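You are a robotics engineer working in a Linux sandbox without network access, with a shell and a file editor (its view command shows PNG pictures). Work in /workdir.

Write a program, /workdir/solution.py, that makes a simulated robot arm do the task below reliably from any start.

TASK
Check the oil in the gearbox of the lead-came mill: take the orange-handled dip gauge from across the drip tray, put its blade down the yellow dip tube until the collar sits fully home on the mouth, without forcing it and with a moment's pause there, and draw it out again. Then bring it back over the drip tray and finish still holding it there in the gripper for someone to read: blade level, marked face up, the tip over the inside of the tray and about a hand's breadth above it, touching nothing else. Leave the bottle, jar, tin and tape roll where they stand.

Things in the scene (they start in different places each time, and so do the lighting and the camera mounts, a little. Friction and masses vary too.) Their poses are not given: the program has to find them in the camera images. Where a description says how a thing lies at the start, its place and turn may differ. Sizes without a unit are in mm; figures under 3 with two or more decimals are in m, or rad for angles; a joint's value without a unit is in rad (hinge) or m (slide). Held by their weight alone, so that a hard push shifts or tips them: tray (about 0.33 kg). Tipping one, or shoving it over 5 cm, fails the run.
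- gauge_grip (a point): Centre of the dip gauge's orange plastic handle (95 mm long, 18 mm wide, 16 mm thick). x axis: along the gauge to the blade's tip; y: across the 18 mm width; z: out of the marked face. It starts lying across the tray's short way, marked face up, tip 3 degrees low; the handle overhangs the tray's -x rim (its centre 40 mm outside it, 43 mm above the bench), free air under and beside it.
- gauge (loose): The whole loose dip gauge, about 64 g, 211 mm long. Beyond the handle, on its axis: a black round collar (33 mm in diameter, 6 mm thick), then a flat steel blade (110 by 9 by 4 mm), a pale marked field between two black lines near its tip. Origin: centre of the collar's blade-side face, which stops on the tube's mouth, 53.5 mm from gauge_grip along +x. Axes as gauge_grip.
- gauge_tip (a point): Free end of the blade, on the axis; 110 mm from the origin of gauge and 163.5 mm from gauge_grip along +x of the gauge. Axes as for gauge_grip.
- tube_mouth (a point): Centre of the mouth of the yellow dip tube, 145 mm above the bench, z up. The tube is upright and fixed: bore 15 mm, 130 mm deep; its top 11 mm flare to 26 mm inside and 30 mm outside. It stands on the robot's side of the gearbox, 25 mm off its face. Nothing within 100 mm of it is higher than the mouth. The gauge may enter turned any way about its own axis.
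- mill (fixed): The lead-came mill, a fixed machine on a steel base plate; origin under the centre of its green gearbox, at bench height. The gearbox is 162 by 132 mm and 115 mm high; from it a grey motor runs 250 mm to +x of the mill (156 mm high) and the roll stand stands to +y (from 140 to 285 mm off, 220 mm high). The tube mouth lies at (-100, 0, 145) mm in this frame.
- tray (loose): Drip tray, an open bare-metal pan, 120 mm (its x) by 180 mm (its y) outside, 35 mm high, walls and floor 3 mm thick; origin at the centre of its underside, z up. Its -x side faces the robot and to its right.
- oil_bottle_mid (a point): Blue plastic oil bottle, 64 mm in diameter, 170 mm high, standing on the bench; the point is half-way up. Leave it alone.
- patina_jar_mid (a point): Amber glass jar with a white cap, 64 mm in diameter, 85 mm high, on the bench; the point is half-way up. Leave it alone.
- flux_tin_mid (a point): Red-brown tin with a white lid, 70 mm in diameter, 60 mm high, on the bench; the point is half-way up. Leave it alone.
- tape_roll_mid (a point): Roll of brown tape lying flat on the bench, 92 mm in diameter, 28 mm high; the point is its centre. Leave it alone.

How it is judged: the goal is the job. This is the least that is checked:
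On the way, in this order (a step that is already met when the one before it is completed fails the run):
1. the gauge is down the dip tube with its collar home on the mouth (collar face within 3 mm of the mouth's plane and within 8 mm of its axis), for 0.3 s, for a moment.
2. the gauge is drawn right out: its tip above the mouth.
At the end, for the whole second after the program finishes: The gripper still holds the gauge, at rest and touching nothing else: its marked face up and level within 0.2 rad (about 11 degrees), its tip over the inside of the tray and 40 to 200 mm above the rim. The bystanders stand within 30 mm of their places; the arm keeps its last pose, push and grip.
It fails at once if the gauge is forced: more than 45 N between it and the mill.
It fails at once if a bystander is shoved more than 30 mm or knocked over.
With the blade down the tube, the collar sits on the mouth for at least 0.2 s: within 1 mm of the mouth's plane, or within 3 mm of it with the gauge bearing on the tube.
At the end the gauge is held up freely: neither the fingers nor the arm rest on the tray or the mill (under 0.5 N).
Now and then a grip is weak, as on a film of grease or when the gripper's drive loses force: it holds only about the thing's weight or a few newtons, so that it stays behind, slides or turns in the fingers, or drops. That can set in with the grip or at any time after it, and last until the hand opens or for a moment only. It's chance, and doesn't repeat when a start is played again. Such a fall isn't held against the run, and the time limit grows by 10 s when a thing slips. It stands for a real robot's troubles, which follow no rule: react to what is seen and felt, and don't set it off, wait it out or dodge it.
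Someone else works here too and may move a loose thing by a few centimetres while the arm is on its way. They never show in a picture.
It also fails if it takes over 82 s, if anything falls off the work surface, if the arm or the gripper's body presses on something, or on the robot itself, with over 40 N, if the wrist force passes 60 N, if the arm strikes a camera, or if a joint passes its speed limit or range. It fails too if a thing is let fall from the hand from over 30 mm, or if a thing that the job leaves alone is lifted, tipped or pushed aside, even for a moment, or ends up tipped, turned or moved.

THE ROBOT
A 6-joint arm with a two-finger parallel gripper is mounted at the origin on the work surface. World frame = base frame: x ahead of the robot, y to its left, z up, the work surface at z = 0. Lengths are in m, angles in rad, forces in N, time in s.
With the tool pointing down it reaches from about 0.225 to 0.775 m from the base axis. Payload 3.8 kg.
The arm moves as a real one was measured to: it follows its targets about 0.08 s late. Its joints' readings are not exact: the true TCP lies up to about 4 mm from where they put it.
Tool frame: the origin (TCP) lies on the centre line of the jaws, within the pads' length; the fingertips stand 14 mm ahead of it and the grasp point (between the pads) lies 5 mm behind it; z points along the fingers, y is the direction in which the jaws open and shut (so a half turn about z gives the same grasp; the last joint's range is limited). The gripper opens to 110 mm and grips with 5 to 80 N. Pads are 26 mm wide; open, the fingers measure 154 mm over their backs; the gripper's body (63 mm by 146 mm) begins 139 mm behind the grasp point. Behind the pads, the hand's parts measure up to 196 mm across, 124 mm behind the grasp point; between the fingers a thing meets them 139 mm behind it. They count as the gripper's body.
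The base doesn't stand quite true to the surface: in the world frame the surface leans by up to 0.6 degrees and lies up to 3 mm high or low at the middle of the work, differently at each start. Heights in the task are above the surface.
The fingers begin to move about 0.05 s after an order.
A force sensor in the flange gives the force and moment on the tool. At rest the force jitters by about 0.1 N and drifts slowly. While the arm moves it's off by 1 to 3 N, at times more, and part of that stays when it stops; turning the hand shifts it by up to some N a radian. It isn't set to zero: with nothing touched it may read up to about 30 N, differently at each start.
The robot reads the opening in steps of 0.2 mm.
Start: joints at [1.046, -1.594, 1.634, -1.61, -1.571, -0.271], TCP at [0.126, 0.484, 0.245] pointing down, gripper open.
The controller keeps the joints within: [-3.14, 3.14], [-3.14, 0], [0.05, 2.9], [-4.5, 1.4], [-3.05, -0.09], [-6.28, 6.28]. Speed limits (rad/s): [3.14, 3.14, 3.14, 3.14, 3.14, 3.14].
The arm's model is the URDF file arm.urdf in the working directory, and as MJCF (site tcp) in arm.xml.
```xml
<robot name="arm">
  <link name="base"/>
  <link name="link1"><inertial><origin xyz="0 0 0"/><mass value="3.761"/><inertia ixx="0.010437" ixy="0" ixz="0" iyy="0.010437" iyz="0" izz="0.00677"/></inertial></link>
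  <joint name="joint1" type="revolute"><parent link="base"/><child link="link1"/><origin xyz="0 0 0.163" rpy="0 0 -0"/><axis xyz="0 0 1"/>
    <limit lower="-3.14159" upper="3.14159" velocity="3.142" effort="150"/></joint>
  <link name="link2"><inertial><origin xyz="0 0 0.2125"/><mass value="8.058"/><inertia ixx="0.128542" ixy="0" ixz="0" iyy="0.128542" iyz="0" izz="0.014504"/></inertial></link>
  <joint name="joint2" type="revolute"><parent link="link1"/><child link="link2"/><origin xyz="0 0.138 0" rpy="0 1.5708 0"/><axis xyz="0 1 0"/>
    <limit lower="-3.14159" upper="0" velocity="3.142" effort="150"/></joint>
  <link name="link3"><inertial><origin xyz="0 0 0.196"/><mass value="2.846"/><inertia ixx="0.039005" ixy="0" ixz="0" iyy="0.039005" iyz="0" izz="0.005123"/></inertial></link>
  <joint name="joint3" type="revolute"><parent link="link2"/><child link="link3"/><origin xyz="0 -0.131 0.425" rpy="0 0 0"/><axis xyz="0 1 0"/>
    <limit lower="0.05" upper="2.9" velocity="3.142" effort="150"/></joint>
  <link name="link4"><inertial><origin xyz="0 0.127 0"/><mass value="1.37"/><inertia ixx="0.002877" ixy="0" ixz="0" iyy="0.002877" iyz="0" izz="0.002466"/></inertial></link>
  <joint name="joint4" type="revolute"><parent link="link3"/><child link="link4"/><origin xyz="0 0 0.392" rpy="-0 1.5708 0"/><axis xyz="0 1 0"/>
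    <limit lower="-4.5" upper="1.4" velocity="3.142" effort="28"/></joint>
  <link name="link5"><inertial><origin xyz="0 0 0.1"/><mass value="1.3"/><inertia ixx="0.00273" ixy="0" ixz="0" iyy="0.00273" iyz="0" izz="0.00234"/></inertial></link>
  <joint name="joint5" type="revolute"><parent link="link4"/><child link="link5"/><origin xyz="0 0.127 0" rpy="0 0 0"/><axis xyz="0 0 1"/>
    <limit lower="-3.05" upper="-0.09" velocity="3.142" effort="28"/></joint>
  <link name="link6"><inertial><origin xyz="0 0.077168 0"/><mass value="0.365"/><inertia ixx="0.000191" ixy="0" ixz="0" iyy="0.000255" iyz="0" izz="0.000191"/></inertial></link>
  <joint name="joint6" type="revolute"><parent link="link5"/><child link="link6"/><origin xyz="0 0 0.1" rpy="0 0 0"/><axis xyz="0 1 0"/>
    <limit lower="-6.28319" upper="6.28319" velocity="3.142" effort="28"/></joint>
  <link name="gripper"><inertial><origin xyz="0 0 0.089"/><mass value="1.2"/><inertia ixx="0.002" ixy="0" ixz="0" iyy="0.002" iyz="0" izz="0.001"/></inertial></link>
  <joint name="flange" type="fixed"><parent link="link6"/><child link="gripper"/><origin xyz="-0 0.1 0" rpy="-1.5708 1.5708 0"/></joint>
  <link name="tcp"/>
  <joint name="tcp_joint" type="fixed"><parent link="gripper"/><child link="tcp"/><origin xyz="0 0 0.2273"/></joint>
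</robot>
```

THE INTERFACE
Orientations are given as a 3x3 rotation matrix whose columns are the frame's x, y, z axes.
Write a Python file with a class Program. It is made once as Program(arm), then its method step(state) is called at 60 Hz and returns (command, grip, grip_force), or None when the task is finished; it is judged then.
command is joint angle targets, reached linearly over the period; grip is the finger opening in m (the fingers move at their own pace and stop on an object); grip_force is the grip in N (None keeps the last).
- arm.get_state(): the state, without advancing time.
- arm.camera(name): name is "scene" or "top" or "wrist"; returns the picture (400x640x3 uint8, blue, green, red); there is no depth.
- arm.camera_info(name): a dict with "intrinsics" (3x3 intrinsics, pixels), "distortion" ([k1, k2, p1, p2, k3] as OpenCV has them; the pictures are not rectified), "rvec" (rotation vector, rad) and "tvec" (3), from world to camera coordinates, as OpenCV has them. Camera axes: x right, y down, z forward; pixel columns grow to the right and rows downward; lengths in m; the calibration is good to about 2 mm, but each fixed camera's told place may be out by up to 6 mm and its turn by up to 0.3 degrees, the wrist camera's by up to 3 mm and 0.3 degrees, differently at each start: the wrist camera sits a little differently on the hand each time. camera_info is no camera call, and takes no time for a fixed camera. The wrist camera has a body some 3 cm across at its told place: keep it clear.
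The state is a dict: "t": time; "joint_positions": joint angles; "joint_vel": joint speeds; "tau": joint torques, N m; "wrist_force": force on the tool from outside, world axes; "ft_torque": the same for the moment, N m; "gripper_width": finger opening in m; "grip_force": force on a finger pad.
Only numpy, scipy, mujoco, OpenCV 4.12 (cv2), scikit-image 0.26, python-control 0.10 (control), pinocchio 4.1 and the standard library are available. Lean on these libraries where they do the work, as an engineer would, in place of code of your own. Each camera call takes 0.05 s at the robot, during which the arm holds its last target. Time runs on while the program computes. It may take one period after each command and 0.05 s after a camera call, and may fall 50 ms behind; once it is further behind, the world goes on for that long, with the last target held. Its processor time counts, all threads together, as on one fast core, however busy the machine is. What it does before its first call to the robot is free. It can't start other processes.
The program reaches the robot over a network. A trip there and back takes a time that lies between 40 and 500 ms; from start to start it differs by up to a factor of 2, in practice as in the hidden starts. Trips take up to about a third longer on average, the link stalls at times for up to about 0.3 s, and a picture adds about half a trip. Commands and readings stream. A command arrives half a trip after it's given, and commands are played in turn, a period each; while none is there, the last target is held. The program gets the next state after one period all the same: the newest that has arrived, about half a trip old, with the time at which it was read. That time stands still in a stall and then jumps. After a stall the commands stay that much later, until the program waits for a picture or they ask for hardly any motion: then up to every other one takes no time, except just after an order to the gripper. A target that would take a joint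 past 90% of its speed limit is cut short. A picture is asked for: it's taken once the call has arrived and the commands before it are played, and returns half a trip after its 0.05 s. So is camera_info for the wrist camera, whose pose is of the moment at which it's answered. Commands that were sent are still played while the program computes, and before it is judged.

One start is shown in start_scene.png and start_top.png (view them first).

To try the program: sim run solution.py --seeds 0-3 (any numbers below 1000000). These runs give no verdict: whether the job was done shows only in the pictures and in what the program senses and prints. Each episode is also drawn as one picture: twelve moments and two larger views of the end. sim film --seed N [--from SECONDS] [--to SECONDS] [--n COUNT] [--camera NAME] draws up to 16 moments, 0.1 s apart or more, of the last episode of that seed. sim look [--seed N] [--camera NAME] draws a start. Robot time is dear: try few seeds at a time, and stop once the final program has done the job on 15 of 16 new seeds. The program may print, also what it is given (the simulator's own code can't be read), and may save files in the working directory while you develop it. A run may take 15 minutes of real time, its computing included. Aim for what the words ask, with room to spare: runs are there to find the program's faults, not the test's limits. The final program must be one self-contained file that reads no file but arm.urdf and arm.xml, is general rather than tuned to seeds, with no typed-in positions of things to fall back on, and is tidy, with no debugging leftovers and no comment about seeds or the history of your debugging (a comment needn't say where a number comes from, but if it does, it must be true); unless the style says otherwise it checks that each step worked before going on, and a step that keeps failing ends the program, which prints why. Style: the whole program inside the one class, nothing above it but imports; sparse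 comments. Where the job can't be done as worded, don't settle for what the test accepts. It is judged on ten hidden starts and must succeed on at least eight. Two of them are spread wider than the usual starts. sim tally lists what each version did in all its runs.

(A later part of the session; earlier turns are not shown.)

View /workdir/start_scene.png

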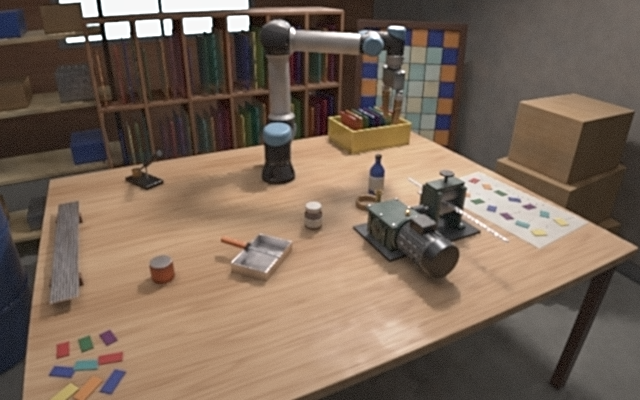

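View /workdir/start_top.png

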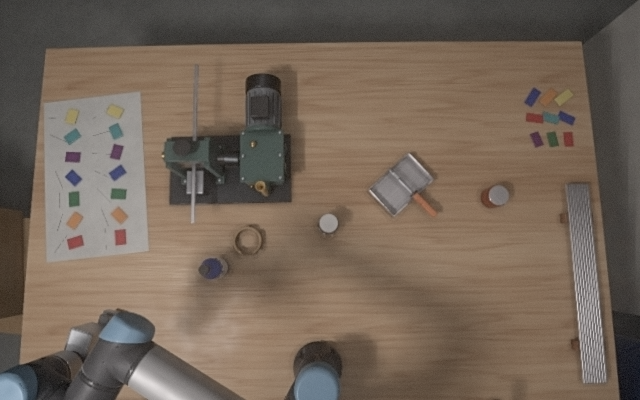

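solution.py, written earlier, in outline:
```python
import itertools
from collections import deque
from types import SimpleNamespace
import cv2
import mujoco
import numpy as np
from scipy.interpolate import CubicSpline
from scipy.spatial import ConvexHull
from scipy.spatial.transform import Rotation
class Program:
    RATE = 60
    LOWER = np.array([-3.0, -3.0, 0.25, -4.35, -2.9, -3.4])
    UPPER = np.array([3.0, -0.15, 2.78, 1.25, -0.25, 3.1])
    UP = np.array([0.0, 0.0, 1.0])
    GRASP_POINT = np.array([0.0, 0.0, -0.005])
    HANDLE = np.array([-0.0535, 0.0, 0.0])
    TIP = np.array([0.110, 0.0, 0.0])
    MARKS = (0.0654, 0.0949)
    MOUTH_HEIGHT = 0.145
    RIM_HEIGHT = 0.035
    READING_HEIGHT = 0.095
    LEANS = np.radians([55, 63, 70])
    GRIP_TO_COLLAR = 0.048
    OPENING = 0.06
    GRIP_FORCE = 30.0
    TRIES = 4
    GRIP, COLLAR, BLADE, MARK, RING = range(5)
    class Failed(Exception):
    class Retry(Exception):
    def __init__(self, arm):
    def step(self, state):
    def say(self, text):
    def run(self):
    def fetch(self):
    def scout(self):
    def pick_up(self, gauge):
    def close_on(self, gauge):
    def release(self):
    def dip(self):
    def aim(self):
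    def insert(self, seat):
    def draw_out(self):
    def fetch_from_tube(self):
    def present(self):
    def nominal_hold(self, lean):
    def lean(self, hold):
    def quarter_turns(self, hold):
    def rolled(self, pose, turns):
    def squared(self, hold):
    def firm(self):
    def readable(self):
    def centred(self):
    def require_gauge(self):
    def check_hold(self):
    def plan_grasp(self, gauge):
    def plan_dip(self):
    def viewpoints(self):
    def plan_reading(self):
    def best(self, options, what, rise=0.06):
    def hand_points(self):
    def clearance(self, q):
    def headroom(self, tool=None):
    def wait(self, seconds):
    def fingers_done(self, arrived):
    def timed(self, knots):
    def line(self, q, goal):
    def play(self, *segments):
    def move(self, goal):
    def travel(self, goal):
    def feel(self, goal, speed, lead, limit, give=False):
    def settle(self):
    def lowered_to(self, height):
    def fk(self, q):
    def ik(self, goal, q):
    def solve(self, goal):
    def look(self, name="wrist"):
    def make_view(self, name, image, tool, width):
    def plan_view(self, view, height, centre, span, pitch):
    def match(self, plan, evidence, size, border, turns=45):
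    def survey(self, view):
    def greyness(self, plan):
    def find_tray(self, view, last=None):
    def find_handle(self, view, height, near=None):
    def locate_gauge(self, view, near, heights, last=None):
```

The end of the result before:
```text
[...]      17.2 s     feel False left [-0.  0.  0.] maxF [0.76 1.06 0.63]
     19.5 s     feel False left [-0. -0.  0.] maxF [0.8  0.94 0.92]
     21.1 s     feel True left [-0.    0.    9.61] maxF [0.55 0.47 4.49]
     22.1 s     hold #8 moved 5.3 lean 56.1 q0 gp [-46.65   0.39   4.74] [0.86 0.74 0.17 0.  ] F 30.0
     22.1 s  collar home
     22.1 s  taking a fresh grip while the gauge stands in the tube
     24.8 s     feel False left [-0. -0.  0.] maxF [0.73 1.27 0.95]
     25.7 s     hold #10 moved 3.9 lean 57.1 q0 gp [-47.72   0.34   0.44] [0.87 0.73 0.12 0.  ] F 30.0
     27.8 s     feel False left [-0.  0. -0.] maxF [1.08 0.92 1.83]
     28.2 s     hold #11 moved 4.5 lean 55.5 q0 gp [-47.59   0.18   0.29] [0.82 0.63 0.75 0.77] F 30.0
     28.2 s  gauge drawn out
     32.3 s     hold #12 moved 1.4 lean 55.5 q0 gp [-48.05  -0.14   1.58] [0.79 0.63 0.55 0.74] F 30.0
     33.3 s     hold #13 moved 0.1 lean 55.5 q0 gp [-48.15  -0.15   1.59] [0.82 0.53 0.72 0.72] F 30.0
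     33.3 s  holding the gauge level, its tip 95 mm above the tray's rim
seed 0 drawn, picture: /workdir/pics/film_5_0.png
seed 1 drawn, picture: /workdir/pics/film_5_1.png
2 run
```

```bash
cd /workdir; cat > dev/show.py <<'E'
import sys; sys.path.insert(0,'.')
from solution import *; import pickle
def load(tag):
    shots,log,lens,eye,notes=pickle.load(open(f'dev/run_{tag}.pkl','rb')); s=Program(None); s.lens=lens; s.eye=eye; s.state=log[-1][0]; return s,shots,log,dict(notes)
if __name__=='__main__':
    s,shots,log,notes=load(sys.argv[1]); z=float(sys.argv[2]); o=[]
    for i in map(int,sys.argv[3:]):
        v=s.make_view(*shots[i][:4]); im=cv2.resize(shots[i][1],None,fx=z,fy=z,interpolation=cv2.INTER_CUBIC)
        if i in notes:
            P,_,_=s.gauge_contour(v,notes[i])
            for p in s.project(v,s.apply(notes[i],P)): cv2.circle(im,tuple(np.round((p+.5)*z-.5).astype(int)),1 if z>1.5 else 0,(0,255,0),-1)
        if z>1.5: im=im[:,int(280*z):int(400*z)].copy()
        cv2.putText(im,str(i),(5,20),0,.7,(0,255,255),2); o.append(im)
    if z<=1.5:
        while len(o)%3: o.append(o[0]*0)
        cv2.imwrite('m.png',np.vstack([np.hstack(o[i:i+3]) for i in range(0,len(o),3)]))
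    else: cv2.imwrite('m.png',np.hstack(o))
E
python dev/show.py 8406 3 2 4 7 8 10 13
python - <<'E'
import sys; sys.path.insert(0,'dev')
from show import *
np.set_printoptions(precision=2,suppress=True)
s,shots,log,_=load(8406)
for st,q in log[::3]:
    if 22.3<st['t']<23.6: print(round(st['t'],2),round(s.fk(q)[2,3]*1e3,2),round(s.fk(st['joint_positions'])[2,3]*1e3,2),st['wrist_force'])
E
```

View /workdir/m.png

View /workdir/pics/film_5_0.png

```text
22.31 192.01 192.94 [  5.28   3.54 -34.86]
22.36 191.83 192.76 [  5.18   3.83 -34.56]
22.41 191.64 192.57 [  5.54   3.73 -34.73]
22.46 191.44 192.37 [  5.33   3.79 -34.81]
22.52 191.24 192.15 [  5.26   3.95 -34.6 ]
22.56 191.07 192.0 [  5.45   3.36 -34.73]
22.62 190.88 191.79 [  5.28   3.58 -34.63]
22.67 190.68 191.59 [  5.07   3.22 -34.79]
22.71 190.5 191.43 [  5.71   3.61 -34.82]
22.77 190.3 191.22 [  5.35   3.58 -34.61]
22.81 190.13 191.07 [  5.22   3.73 -34.7 ]
22.87 189.96 190.9 [  5.22   3.93 -32.91]
22.91 189.86 190.86 [  3.98   3.7  -31.55]
22.96 190.63 190.8 [  3.03   3.47 -30.04]
23.01 190.63 190.73 [  2.46   3.14 -28.29]
23.06 190.63 190.69 [  2.04   2.58 -27.28]
23.12 190.63 190.8 [  3.84   3.19 -31.62]
23.17 190.63 190.89 [  5.06   3.73 -33.69]
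23.22 190.63 190.89 [  5.35   3.86 -33.94]
23.27 190.63 190.89 [  5.61   3.66 -34.02]
23.31 190.63 190.88 [  5.49   3.84 -33.83]
23.36 190.63 190.88 [  5.54   3.61 -33.67]
23.42 190.63 190.89 [  5.3    3.71 -33.76]
23.46 190.63 190.89 [  5.5    3.61 -33.56]
23.52 190.63 190.88 [  5.29   3.83 -33.73]
23.57 190.63 190.89 [  5.57   3.61 -33.8 ]
```

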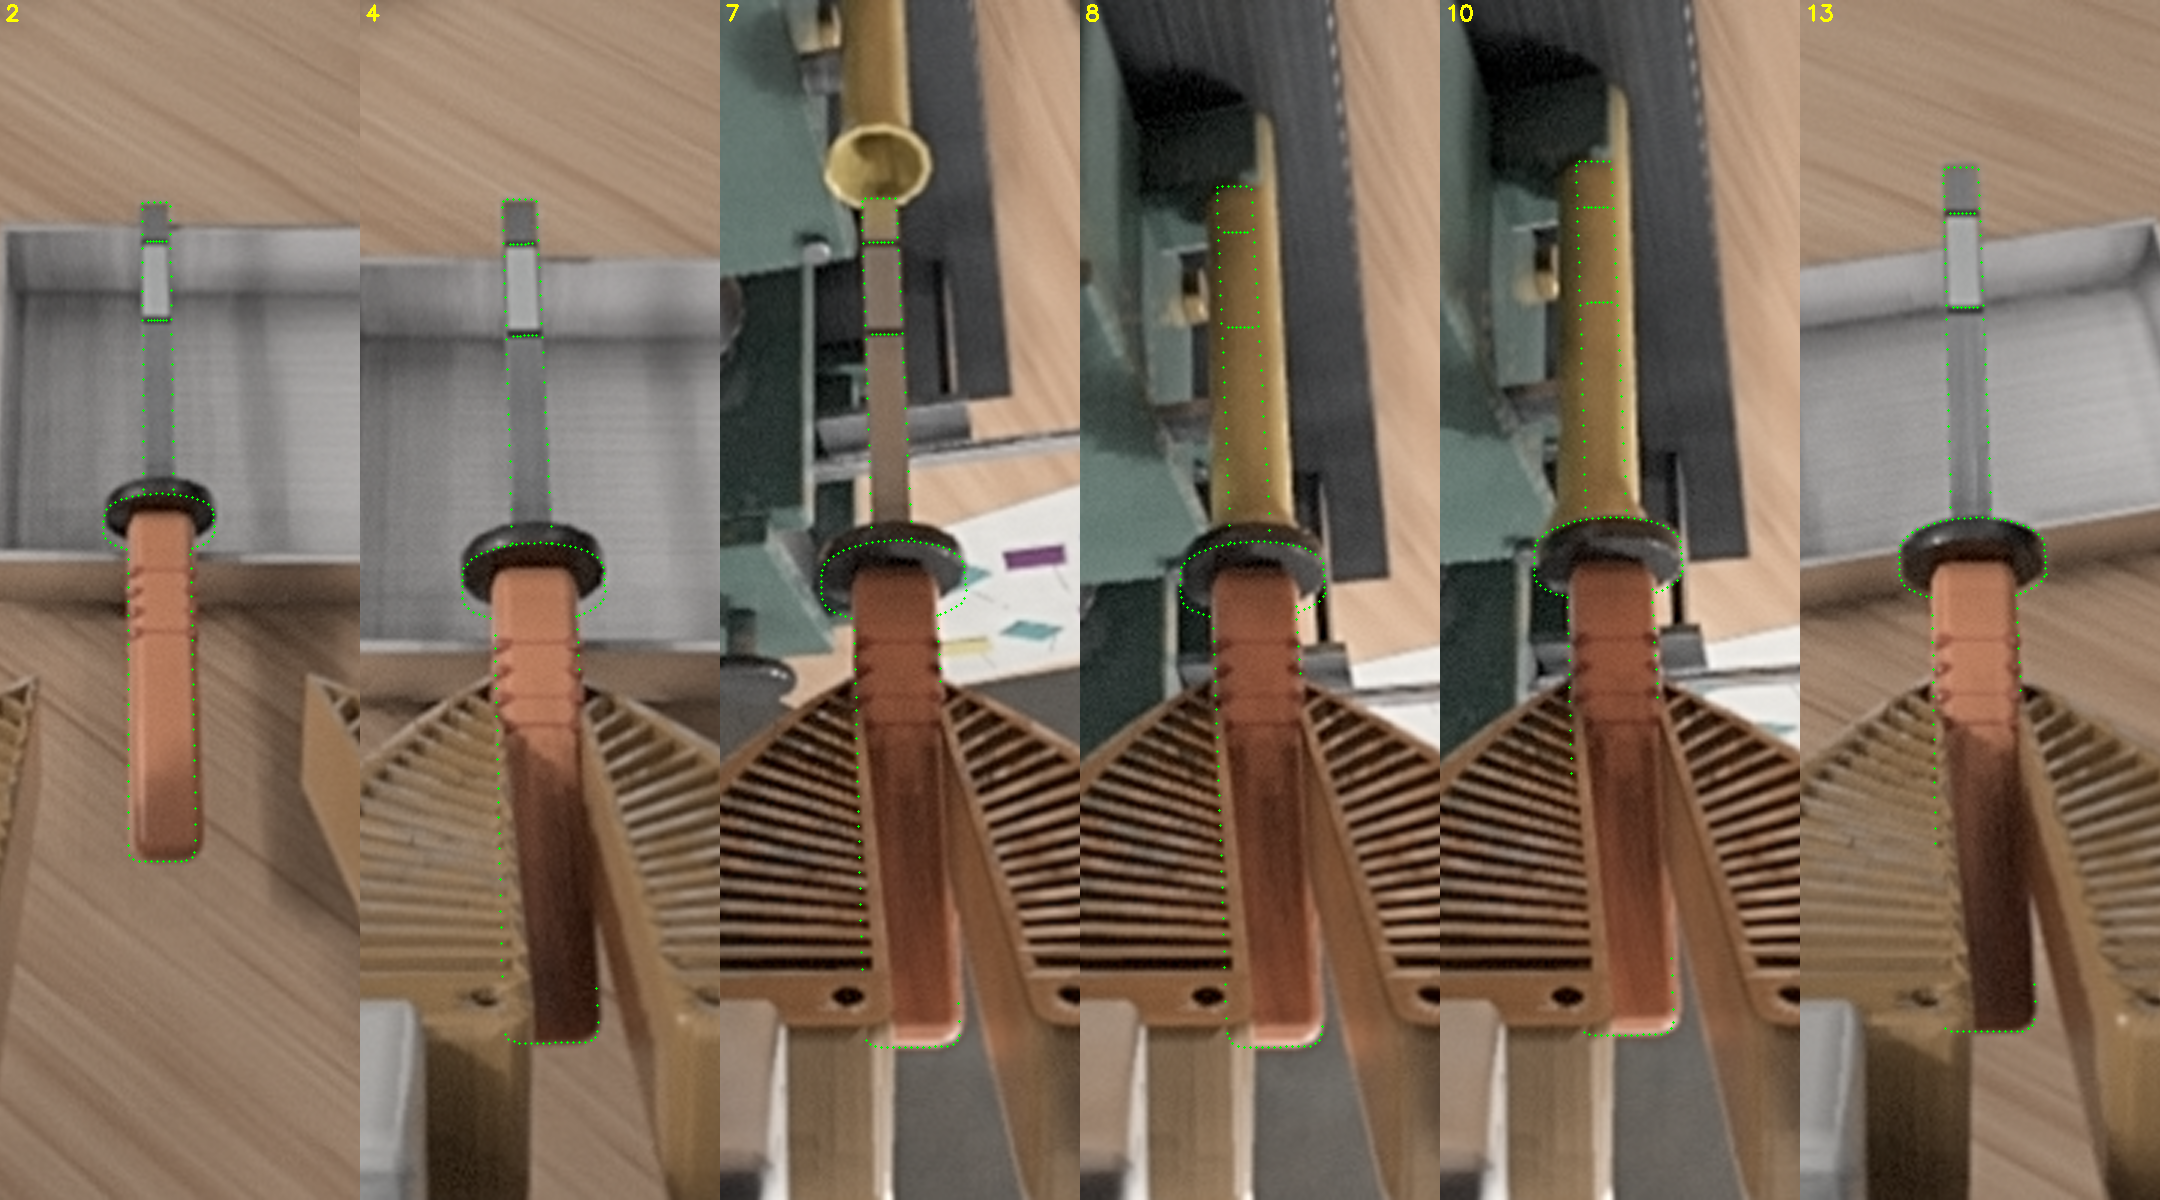

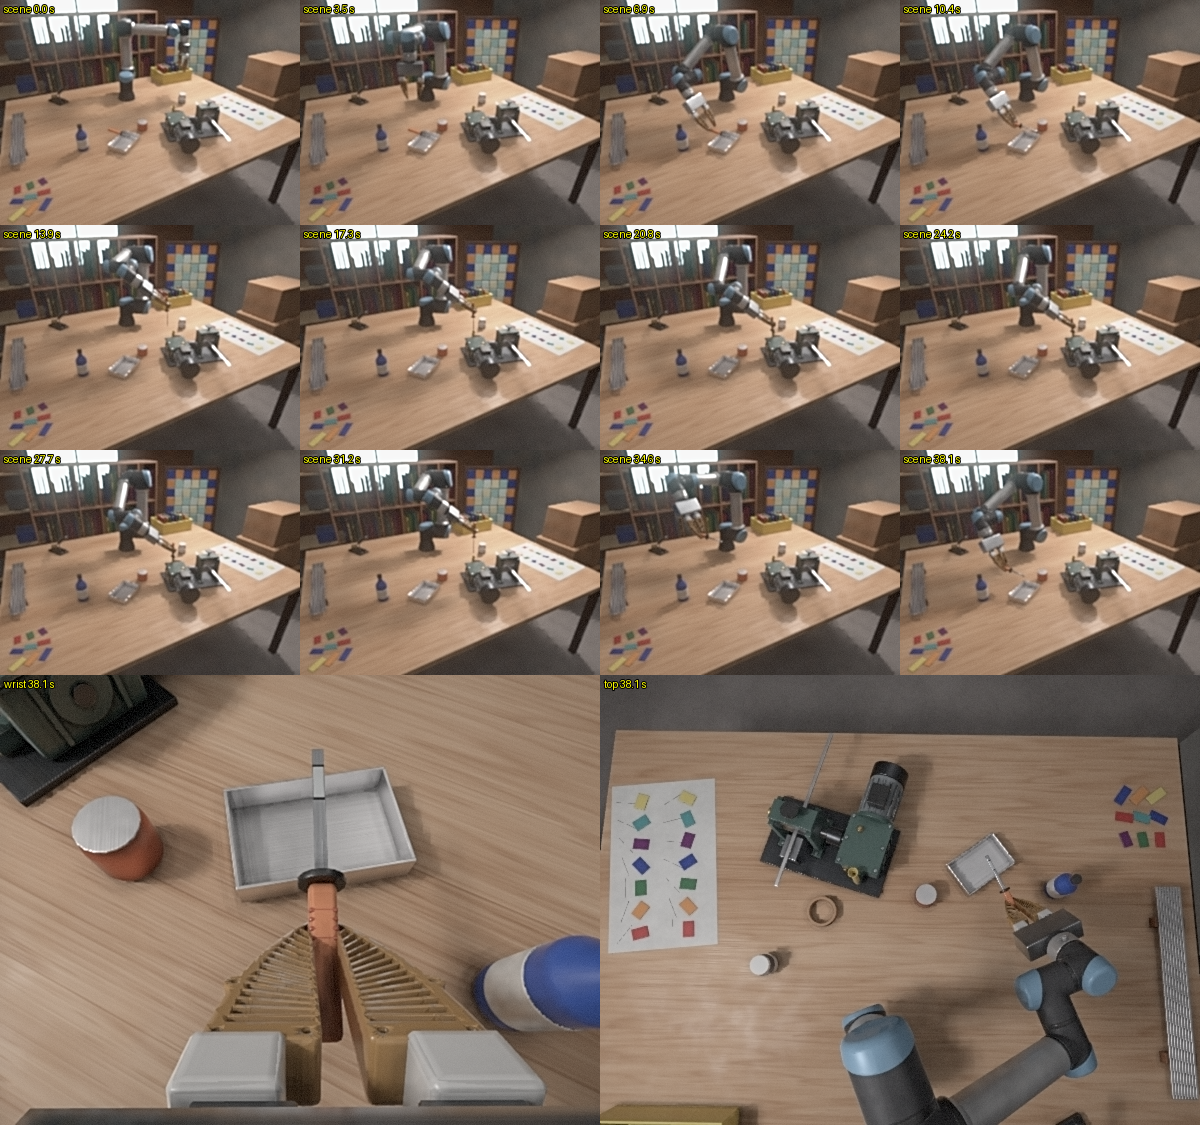

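```bash
cd /workdir; cat > dev/t3.py <<'E'
import sys; sys.path.insert(0,'dev')
from show import *
o=[]
for tag,i in ((8406,13),(8406,11),(2474,2),(2474,4),(2474,7),(2474,13)):
    s,shots,log,notes=load(tag); v=s.make_view(*shots[i][:4]); G=notes[i]; z=6
    P,N,k=s.gauge_contour(v,G); px=s.project(v,s.apply(G,P)); off,c=s.find_edges(v,px,N,k,3)
    im=cv2.resize((255*(shots[i][1]/255)**.7).astype(np.uint8),None,fx=z,fy=z,interpolation=cv2.INTER_CUBIC)
    f=lambda p:tuple(np.round((p+.5)*z-.5).astype(int))
    for p,n,d,cc in zip(px,N,off,c): cv2.circle(im,f(p),1,(0,255,0),-1); cv2.circle(im,f(p+n*d),1,(0,0,255) if cc>.5 else (255,0,0),-1)
    col=[]
    for x,h in ((.1,25),(-.003,25),(-.1,20)):
        u,w=s.project(v,s.apply(G,[x,0,.004])).astype(int); col.append(im[(w-h)*z:(w+h)*z,(u-28)*z:(u+28)*z])
    o.append(np.vstack(col))
cv2.imwrite('m.png',np.hstack(o))
E
python dev/t3.py
```

View /workdir/m.png

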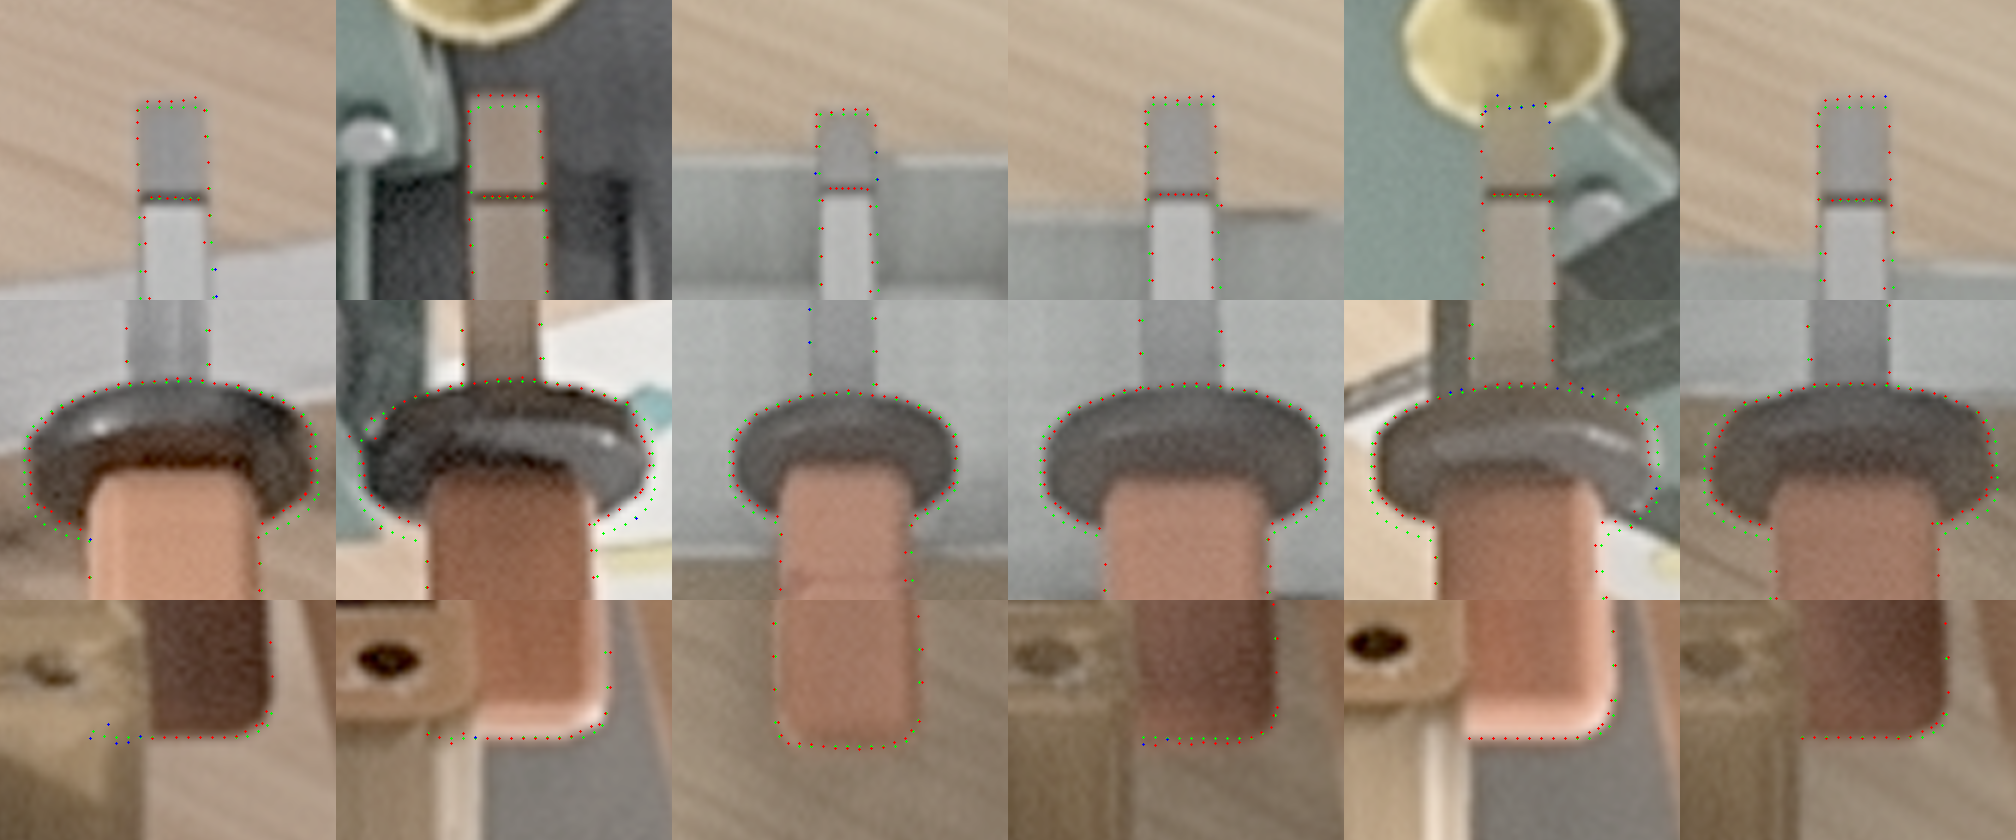

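```bash
cd /workdir; cat > dev/t4.py <<'E'
import sys; sys.path.insert(0,'dev')
from show import *
from scipy.optimize import minimize
cv2.setNumThreads(1); np.set_printoptions(precision=2,suppress=True)
D=[]
for tag,ii in ((8406,(11,12,13)),(2474,(2,4,5,6,11,12,13))):
    s,shots,log,notes=load(tag)
    for i in ii: D.append((s.make_view(*shots[i][:4]),notes[i]))
def setp(p):
    R,c,m1,m2,r,hw=np.array(p)/1e3
    ball=np.array([v/np.linalg.norm(v) for v in s.grid(*[(-1,0,1)]*3) if v.any()])
    core=s.grid((-.101+r,-.006-r),(-hw+r,hw-r),(-.008+r,.008-r))
    col=np.array([(x,rr*np.cos(a),rr*np.sin(a)) for x,rr in ((-.006,R-c),(-.006+c,R),(-c,R),(0,R-c)) for a in np.arange(24)*np.pi/12])
    s.parts=[s.solid((core[:,None]+r*ball).reshape(-1,3)),s.solid(col),s.parts[2]]; s.MARKS=(m1,m2)
def ev(p,show=False):
    setp(p); tot=0
    for v,G in D:
        G2,sc=s.fit([v],G,(.01,.01,.01,.01,.1,.05),s.gauge_contour,(3,3,2)); tot+=s.merit(sc)
        P,N,k=s.gauge_contour(v,G2); off,c=s.find_edges(v,s.project(v,s.apply(G2,P)),N,k,3); t=np.median(off[P[:,0]>.1099]); tot-=min(t*t,2)*.3
        if show: H=np.linalg.inv(v.tool)@G2; print(np.array(list(sc.values())),round(t,2),s.apply(np.linalg.inv(H),s.GRASP_POINT)*1e3,np.degrees(s.lean(H)).round(1))
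    return -tot/len(D)
p=np.array([16.2,1.2,64.5,94,2.5,9]); ev(p,True)
r=minimize(ev,p,method='Nelder-Mead',options=dict(maxfev=160,initial_simplex=np.vstack([p,p+np.diag([.3,.5,.5,.5,.7,.2])]))); print(r.x,r.fun); ev(r.x,True)
E
OMP_NUM_THREADS=1 python dev/t4.py
```

```text
[0.71 0.79 0.9  0.55 0.  ] 0.38 [-47.61   2.6   -2.5 ] 54.0
[0.63 0.94 0.58 0.73 0.  ] 0.59 [-48.13   2.52  -1.45] 53.9
[0.62 0.93 0.56 0.74 0.  ] 0.55 [-48.13   2.53  -1.35] 53.9
[0.74 0.96 0.59 0.78 0.  ] 0.34 [-87.11   1.39  54.37] 54.2
[0.77 0.96 0.7  0.65 0.  ] 0.36 [-47.62  -0.26   4.72] 54.3
[0.86 0.74 0.87 0.69 0.  ] 0.55 [-46.86   0.08   2.75] 54.0
[0.82 0.71 0.71 0.67 0.  ] 0.68 [-47.02  -0.02   2.25] 53.7
[0.84 0.84 0.78 0.69 0.  ] 0.7 [-47.68  -0.02  -1.59] 55.0
[0.83 0.96 0.58 0.7  0.  ] 0.78 [-48.14  -0.27  -0.13] 55.3
[0.85 0.86 0.75 0.7  0.  ] 0.5 [-48.21  -0.28  -0.01] 55.3
[16.28  1.51 63.18 93.5   3.86  9.11] -3.37243810333674
[0.69 0.82 0.91 0.98 0.  ] 0.18 [-47.55   2.76  -2.93] 53.9
[0.72 0.94 0.58 1.   0.  ] -0.05 [-48.08   2.56  -1.7 ] 54.1
[0.7  0.9  0.57 0.99 0.  ] -0.06 [-48.08   2.58  -1.61] 54.1
[0.76 0.94 0.58 0.96 0.  ] -0.07 [-86.82   1.35  53.46] 54.2
[0.77 0.93 0.71 0.99 0.  ] 0.01 [-47.54  -0.25   4.31] 54.3
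[0.93 0.77 0.92 0.98 0.  ] 0.07 [-46.83   0.04   2.4 ] 54.0
[0.89 0.72 0.75 0.99 0.  ] 0.22 [-46.93   0.01   2.02] 53.8
[0.89 0.87 0.79 0.98 0.  ] 0.18 [-47.64   0.02  -1.89] 55.2
[0.85 0.94 0.61 1.   0.  ] 0.16 [-47.95  -0.23  -0.72] 55.3
[0.88 0.82 0.76 1.   0.  ] 0.08 [-48.14  -0.25  -0.31] 55.4
```

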